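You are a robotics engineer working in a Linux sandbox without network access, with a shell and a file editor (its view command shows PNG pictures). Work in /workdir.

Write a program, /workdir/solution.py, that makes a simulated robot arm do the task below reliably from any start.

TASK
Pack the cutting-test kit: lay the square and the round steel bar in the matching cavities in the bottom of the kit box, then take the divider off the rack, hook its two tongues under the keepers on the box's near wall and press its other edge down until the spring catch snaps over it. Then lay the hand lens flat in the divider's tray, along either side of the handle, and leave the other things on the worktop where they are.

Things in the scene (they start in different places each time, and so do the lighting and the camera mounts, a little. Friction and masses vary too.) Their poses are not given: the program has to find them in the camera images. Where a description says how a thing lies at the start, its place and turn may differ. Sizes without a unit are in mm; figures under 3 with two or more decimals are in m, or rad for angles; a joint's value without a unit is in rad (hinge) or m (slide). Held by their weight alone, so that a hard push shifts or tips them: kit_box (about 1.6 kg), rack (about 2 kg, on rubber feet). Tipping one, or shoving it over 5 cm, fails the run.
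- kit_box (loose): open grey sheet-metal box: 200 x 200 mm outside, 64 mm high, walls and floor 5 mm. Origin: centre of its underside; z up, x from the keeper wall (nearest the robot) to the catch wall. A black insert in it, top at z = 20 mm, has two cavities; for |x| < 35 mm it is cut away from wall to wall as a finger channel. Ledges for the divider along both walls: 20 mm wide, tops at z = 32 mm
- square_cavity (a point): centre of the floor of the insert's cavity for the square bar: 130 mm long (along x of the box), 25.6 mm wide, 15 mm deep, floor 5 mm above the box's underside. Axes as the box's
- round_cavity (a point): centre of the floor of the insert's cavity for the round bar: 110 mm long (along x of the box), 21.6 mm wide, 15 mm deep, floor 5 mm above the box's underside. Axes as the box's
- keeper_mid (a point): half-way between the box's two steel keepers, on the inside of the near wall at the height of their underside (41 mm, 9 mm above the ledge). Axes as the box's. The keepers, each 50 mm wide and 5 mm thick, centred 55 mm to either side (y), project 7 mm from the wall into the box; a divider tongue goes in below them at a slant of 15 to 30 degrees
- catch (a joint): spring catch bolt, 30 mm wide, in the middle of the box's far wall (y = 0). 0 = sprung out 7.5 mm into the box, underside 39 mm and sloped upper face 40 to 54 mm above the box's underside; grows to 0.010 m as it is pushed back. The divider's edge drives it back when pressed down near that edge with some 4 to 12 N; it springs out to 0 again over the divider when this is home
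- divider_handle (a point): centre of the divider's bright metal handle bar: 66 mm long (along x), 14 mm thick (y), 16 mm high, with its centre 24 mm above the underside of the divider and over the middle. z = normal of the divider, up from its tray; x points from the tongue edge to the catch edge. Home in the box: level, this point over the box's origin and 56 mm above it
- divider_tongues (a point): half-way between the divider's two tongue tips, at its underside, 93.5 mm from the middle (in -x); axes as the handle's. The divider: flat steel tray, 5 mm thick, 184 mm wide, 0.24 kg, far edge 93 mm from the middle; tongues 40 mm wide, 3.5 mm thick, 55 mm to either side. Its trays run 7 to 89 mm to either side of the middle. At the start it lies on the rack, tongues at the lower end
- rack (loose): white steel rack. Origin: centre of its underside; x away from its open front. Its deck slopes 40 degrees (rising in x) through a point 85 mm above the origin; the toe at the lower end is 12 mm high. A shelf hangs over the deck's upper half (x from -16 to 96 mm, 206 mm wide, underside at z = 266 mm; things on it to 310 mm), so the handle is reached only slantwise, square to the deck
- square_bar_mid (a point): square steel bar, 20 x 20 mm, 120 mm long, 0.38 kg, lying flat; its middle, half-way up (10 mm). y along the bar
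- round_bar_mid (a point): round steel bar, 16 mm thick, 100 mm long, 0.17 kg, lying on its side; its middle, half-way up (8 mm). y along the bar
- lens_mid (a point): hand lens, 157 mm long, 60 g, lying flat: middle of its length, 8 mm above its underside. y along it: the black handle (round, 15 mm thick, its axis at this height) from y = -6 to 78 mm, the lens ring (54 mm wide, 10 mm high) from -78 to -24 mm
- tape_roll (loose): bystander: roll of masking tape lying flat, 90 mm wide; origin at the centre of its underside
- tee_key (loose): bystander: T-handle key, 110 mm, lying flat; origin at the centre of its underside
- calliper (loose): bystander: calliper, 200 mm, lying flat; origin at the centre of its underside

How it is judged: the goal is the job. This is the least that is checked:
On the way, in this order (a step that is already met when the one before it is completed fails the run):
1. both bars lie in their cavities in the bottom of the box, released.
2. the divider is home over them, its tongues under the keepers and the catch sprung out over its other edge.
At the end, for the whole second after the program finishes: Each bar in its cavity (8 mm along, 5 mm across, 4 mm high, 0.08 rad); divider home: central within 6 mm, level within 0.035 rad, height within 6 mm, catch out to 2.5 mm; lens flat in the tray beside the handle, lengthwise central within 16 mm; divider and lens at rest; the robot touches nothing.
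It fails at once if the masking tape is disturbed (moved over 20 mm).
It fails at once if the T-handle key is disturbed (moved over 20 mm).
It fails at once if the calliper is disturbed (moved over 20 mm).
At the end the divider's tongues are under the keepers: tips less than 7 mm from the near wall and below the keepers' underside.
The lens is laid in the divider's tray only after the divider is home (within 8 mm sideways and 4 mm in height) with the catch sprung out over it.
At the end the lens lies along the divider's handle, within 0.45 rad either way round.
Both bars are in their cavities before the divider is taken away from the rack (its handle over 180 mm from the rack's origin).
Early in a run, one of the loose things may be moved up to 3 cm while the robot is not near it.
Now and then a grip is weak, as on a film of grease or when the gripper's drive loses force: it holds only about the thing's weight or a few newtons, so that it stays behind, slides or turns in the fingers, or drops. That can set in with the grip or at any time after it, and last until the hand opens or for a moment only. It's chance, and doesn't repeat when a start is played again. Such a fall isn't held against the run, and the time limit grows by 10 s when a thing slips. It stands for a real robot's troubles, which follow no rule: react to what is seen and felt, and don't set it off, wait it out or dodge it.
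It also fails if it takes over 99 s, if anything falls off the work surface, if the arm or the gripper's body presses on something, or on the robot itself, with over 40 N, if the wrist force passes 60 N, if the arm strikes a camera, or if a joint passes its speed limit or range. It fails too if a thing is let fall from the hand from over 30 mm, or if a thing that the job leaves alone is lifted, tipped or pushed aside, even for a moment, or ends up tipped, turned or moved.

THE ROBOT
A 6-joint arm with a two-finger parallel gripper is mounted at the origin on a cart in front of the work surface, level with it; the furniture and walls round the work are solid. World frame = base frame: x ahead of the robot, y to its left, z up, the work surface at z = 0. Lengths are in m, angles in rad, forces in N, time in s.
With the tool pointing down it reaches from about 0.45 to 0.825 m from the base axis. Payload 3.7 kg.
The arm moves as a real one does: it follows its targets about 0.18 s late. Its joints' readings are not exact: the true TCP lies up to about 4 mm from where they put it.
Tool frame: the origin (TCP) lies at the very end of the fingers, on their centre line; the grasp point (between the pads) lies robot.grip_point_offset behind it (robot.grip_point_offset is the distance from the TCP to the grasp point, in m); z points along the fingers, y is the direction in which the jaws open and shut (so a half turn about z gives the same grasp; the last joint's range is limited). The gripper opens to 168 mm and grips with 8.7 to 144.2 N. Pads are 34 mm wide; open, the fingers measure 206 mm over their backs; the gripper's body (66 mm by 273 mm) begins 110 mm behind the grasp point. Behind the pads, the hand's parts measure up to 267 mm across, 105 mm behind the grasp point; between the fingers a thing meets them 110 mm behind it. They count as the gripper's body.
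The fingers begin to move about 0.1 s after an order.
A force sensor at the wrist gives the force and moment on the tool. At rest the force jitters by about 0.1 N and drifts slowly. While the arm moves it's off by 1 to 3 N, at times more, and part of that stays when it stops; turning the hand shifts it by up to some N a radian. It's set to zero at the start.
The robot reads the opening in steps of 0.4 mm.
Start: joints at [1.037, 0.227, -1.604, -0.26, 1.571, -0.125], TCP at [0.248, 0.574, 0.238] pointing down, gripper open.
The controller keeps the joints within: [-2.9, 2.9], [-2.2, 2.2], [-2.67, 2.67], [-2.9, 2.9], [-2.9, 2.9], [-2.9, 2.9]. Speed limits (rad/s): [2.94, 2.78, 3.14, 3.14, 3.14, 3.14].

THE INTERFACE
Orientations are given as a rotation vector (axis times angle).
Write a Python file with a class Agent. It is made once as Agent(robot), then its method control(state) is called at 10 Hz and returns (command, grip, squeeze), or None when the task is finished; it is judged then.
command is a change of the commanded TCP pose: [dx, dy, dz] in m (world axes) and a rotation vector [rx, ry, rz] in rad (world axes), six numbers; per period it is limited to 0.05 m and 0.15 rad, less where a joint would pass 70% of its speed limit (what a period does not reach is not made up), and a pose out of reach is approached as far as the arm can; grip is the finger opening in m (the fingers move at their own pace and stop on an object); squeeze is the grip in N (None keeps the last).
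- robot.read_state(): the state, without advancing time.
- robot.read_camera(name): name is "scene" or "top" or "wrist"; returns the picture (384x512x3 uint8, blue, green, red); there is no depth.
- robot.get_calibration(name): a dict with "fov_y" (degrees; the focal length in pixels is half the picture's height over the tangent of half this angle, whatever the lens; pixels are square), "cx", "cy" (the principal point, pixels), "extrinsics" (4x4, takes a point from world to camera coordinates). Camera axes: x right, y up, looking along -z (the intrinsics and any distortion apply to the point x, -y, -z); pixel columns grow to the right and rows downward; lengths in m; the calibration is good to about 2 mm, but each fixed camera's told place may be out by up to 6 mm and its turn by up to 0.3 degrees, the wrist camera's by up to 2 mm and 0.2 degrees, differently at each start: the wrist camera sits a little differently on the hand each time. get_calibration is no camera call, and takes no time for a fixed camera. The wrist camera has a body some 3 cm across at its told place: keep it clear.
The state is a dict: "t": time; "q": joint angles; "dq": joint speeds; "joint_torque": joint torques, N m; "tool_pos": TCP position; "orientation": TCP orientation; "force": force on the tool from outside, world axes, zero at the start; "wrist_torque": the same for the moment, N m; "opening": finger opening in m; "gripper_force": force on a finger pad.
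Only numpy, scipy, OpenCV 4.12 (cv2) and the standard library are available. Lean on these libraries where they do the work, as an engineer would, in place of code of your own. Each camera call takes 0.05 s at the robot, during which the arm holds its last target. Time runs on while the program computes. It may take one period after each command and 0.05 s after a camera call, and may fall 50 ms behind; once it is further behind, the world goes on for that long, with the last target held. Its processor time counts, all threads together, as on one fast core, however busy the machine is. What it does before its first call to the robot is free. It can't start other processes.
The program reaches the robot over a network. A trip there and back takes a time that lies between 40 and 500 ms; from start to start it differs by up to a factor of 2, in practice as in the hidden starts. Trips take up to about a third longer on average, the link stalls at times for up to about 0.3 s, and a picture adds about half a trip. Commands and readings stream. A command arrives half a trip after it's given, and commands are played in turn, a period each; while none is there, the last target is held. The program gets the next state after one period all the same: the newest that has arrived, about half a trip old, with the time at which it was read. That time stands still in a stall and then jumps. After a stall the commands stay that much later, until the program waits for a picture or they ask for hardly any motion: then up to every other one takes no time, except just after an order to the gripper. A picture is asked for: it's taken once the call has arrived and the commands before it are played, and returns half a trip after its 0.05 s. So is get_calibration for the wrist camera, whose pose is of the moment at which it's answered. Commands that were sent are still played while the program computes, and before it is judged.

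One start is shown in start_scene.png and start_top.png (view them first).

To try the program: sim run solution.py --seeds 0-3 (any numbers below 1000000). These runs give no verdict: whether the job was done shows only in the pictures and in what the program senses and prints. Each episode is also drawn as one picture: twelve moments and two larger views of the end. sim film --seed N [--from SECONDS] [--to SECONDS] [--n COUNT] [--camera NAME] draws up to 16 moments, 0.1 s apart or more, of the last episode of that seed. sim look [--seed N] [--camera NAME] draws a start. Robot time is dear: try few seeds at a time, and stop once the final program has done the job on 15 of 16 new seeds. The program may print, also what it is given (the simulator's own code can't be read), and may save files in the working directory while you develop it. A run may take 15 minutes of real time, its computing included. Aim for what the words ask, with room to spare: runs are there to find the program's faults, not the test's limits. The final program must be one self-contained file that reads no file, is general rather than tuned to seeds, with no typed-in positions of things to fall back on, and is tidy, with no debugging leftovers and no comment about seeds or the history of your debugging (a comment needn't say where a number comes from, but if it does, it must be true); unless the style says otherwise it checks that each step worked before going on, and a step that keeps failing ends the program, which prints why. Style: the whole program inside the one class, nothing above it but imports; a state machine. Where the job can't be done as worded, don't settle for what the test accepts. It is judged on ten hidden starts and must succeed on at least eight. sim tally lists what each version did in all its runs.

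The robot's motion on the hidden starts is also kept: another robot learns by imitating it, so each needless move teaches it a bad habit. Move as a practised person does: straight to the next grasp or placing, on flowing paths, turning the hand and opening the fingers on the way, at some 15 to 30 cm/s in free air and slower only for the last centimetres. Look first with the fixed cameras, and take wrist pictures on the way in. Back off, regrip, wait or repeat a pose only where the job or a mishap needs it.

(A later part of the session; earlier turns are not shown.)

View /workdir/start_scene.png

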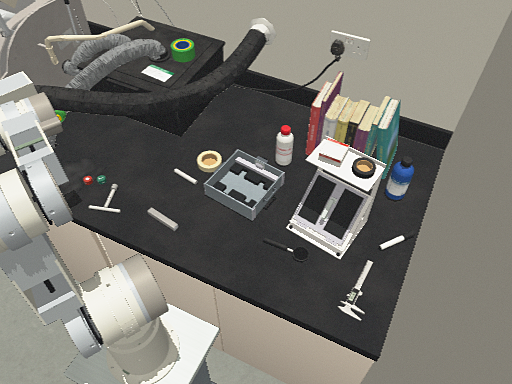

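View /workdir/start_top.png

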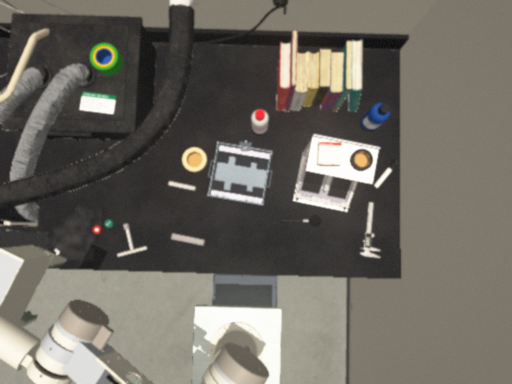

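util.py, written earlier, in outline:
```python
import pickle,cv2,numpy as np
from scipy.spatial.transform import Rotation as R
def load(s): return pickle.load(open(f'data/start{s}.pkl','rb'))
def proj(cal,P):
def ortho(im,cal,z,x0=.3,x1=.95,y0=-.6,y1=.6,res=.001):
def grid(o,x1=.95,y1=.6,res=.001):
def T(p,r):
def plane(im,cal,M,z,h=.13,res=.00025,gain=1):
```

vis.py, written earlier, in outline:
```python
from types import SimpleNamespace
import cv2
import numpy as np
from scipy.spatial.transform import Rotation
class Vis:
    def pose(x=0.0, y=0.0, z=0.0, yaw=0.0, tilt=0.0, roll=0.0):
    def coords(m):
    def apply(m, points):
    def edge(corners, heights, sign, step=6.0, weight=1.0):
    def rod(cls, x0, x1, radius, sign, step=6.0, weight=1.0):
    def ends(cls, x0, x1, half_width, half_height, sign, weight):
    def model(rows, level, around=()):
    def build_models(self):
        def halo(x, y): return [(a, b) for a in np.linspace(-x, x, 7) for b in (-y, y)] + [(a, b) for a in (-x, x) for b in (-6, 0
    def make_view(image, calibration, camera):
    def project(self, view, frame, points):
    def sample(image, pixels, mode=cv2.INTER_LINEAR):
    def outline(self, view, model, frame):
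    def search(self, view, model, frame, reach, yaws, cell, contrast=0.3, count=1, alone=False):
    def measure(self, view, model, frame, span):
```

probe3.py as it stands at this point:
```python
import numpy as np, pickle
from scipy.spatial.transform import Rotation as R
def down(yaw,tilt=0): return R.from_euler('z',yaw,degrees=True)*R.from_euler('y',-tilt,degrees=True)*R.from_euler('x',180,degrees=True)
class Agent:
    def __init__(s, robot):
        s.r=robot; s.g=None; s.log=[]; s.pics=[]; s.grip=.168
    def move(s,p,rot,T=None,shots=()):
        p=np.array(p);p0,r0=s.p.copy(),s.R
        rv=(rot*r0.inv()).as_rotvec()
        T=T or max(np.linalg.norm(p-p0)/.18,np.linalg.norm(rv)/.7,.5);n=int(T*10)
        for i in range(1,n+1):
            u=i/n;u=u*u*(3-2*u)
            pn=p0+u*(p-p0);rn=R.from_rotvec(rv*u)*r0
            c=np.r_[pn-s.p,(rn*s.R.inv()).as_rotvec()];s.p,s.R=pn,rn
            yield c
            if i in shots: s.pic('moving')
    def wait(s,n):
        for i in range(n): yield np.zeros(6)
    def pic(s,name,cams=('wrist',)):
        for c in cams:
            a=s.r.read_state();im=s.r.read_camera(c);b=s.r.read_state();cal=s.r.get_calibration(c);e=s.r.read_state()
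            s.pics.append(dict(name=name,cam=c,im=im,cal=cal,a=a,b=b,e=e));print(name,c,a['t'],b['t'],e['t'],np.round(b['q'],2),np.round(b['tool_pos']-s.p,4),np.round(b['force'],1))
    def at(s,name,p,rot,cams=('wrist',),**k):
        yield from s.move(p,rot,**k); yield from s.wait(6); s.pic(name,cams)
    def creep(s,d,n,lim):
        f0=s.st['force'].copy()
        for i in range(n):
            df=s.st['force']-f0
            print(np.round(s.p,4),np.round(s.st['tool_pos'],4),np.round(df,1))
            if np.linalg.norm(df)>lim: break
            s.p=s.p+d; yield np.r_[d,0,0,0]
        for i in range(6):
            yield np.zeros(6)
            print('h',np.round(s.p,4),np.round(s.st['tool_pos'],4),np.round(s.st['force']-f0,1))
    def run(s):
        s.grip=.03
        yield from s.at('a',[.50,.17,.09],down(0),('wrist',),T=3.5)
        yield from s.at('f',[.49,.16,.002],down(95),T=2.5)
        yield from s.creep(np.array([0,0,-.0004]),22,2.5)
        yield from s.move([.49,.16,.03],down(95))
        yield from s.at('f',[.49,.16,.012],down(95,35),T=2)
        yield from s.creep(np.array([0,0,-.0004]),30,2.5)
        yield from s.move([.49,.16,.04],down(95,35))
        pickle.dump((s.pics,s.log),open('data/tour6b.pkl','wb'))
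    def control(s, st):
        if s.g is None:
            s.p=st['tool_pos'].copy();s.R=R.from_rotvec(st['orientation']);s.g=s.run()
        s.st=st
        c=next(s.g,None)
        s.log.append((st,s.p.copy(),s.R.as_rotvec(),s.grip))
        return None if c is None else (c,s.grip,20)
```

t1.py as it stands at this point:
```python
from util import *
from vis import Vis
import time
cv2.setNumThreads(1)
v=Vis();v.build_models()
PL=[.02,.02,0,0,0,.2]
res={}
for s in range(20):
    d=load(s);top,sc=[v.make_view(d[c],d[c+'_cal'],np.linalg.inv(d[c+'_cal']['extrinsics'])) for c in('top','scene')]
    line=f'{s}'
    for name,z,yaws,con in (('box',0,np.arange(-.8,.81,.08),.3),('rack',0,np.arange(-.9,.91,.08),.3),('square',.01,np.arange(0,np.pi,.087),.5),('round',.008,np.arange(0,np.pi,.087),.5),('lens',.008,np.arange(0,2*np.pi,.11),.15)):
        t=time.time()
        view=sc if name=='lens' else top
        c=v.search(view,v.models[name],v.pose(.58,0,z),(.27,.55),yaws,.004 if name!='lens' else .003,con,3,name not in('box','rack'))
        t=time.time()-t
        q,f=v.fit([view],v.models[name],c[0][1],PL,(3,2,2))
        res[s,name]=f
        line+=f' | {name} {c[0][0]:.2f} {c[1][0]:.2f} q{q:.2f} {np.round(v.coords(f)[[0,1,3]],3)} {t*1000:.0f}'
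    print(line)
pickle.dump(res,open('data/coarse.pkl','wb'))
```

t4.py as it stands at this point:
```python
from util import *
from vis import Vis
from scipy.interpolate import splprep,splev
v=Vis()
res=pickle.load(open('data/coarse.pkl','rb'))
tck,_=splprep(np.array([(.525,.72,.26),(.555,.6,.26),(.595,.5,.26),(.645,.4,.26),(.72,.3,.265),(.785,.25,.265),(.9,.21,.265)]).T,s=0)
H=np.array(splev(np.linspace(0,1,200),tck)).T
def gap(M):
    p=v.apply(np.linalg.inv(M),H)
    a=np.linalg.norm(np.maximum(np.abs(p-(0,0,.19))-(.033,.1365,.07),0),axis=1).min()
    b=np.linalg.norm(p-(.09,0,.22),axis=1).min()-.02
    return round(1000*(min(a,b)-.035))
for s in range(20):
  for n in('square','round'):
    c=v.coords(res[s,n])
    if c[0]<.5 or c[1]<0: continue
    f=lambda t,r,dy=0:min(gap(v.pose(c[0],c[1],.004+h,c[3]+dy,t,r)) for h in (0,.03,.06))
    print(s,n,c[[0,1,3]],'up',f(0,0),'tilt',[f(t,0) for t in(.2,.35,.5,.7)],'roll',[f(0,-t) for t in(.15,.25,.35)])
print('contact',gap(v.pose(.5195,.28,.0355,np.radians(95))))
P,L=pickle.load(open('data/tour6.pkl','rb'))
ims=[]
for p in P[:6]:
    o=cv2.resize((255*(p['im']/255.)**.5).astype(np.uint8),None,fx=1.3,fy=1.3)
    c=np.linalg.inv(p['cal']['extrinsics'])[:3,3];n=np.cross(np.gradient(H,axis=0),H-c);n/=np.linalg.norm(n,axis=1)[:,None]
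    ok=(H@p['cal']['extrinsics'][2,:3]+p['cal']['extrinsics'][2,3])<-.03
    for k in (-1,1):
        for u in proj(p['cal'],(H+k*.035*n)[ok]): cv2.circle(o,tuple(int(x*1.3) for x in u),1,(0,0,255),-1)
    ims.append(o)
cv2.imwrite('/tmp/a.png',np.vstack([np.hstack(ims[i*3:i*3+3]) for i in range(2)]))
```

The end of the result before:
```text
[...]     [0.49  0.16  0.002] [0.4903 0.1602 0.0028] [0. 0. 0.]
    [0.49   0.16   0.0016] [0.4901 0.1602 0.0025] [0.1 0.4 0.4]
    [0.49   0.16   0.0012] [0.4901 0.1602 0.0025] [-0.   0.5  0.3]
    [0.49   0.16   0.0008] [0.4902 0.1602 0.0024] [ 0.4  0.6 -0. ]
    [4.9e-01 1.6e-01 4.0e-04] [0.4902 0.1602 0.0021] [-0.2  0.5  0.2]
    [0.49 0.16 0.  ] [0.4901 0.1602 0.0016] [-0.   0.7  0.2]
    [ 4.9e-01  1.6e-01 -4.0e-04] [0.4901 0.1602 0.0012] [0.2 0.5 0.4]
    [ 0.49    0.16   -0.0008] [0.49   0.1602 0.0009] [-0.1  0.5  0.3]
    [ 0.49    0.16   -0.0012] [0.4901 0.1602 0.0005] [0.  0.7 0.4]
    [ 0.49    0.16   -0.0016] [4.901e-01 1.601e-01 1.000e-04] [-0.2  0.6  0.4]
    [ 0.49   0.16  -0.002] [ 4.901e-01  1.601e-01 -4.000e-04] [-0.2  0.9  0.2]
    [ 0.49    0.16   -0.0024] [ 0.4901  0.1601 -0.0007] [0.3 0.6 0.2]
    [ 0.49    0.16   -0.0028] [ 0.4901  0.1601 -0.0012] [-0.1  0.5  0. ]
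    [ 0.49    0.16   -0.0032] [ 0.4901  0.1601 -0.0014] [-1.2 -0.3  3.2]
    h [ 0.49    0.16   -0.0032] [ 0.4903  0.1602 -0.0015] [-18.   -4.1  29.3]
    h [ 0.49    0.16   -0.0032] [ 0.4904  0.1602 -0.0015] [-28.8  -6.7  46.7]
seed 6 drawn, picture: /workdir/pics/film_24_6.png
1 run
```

```bash
cd /workdir; python3 - <<'E'
s=open('probe3.py').read()
a=s.index("        yield from s.at('a'");b=s.index("        pickle.dump")
s=s[:a]+'''        yield from s.at('a',[.48,.2,.09],down(60),('wrist',),T=3)
        yield from s.at('f',[.49,.16,.0098],down(95,35),T=3)
        yield from s.creep(np.array([0,0,-.00012]),45,2.)
        yield from s.move([.49,.16,.04],down(95,35))
'''+s[b:].replace("range(6):\n            yield np.zeros(6)\n            print","range(1):\n            yield np.zeros(6)\n            print")
s=s.replace("        for i in range(6):\n            yield np.zeros(6)\n            print","        for i in range(1):\n            yield np.zeros(6)\n            print")
open('probe3.py','w').write(s)
E
sim run probe3.py --seeds 6 | tail -22
cat > t5.py <<'E'
from util import *
from vis import Vis
v=Vis();v.build_models()
res=pickle.load(open('data/coarse.pkl','rb'))
d0=load(0);T0=T(d0['state']['tool_pos'],R.from_rotvec(d0['state']['orientation']))
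mount=np.linalg.inv(T0)@np.linalg.inv(d0['wrist_cal']['extrinsics'])
d=np.array([0.1371,-0.1868,-1.7521,1.9437,1.0285,0.3606]);M=mount@T(d[:3]*1e-3,R.from_rotvec(d[3:]*np.radians(.1)))
for p in pickle.load(open('data/tour6.pkl','rb'))[0]+pickle.load(open('data/tour6b.pkl','rb'))[0]:
    w=v.make_view(p['im'],p['cal'],T(p['b']['tool_pos'],R.from_rotvec(p['b']['orientation']))@M);w.clear[270:]=0;w.clear[208:,165:355]=0
    for n in ('box','square','round'):
        s,f=v.search(w,v.models[n],res[6,n],(.04,.04),np.arange(-.2,.21,.05),.0025)[0]
        q,f=v.fit([w],v.models[n],f,[.01,.01,.01,0,0,.1])
        if q>.6: print(p['name'],n,round(s,2),round(q,2),v.coords(f)[:4])
E
python3 t5.py
```

```text
    [0.49   0.16   0.0097] [0.4901 0.1602 0.0103] [ 0.1  0.2 -0.2]
    [0.49   0.16   0.0096] [0.4901 0.1602 0.0103] [0.  0.3 0.3]
    [0.49   0.16   0.0094] [0.4901 0.1602 0.0102] [ 0.   0.3 -0.2]
    [0.49   0.16   0.0093] [0.4899 0.1602 0.0101] [ 0.2  0.5 -0.1]
    [0.49   0.16   0.0092] [0.4898 0.1602 0.0099] [-0.   0.5 -0.3]
    [0.49   0.16   0.0091] [0.4898 0.1602 0.0098] [-0.   0.3  0.1]
    [0.49  0.16  0.009] [0.4899 0.1602 0.0097] [-0.1  0.5  0.2]
    [0.49   0.16   0.0088] [0.49   0.1602 0.0097] [ 0.1  0.7 -0. ]
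    [0.49   0.16   0.0087] [0.49   0.1602 0.0096] [-0.1  0.4  0. ]
    [0.49   0.16   0.0086] [0.4901 0.1602 0.0095] [ 0.1  0.5 -0. ]
    [0.49   0.16   0.0085] [0.4901 0.1602 0.0094] [ 0.2  0.4 -0.2]
    [0.49   0.16   0.0084] [0.4901 0.1602 0.0093] [-0.   0.3 -0.2]
    [0.49   0.16   0.0082] [0.4901 0.1602 0.0091] [ 0.   0.1 -0.2]
    [0.49   0.16   0.0081] [0.4901 0.1602 0.009 ] [ 0.5 -0.  -0.2]
    [0.49  0.16  0.008] [0.4901 0.1602 0.0089] [ 0.2 -0.1 -0.5]
    [0.49   0.16   0.0079] [0.4901 0.1602 0.0088] [ 0.3 -0.  -0.2]
    [0.49   0.16   0.0078] [0.4901 0.1602 0.0087] [ 0.1 -0.   0.1]
    [0.49   0.16   0.0076] [0.4901 0.1602 0.0086] [-0.3 -0.5  1.2]
    [0.49   0.16   0.0075] [0.4902 0.1602 0.0085] [-1.7 -0.8  3.4]
    h [0.49   0.16   0.0075] [0.4902 0.1602 0.0085] [-2.9 -1.5  5.4]
seed 6 drawn, picture: /workdir/pics/film_25_6.png
1 run
a box 0.39 0.67 [ 0.5785 -0.0079 -0.0051 -0.0318]
a square 0.77 1.0 [0.5693 0.2758 0.0025 1.6723]
a round 0.43 1.0 [0.358  0.3001 0.0086 1.7697]
b box 0.51 0.67 [ 0.5771 -0.0054 -0.0023 -0.0349]
b square 0.77 1.0 [0.5666 0.2787 0.0128 1.6687]
b round 0.45 1.0 [0.3568 0.3001 0.0091 1.7547]
b box 0.42 0.91 [ 0.5767 -0.0059 -0.0049 -0.0367]
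b square 0.79 0.71 [0.5481 0.2693 0.0092 1.6723]
b round 0.75 1.0 [0.3526 0.3019 0.0056 1.7548]
c box 0.33 0.71 [ 0.5799 -0.0064 -0.0073 -0.0388]
c square 0.79 0.71 [0.5498 0.2698 0.0082 1.6706]
c round 0.52 1.0 [0.3563 0.3    0.0074 1.7542]
c square 0.76 1.0 [0.549  0.2698 0.0104 1.6725]
e square 0.75 1.0 [0.5499 0.2684 0.0087 1.6678]
e round 0.75 1.0 [0.3582 0.2986 0.0101 1.7531]
f square 0.76 1.0 [0.5502 0.2681 0.0082 1.6688]
f round 0.77 1.0 [0.3583 0.2984 0.0094 1.7532]
g square 0.73 1.0 [0.5504 0.2683 0.009  1.6684]
g round 0.78 1.0 [0.3586 0.2986 0.0103 1.7517]
a square 0.77 0.71 [0.5671 0.2777 0.0094 1.6687]
a round 0.76 1.0 [0.3578 0.2989 0.0099 1.7579]
f square 0.75 1.0 [0.5687 0.2784 0.009  1.6695]
f round 0.74 1.0 [0.3589 0.2987 0.0093 1.7546]
```

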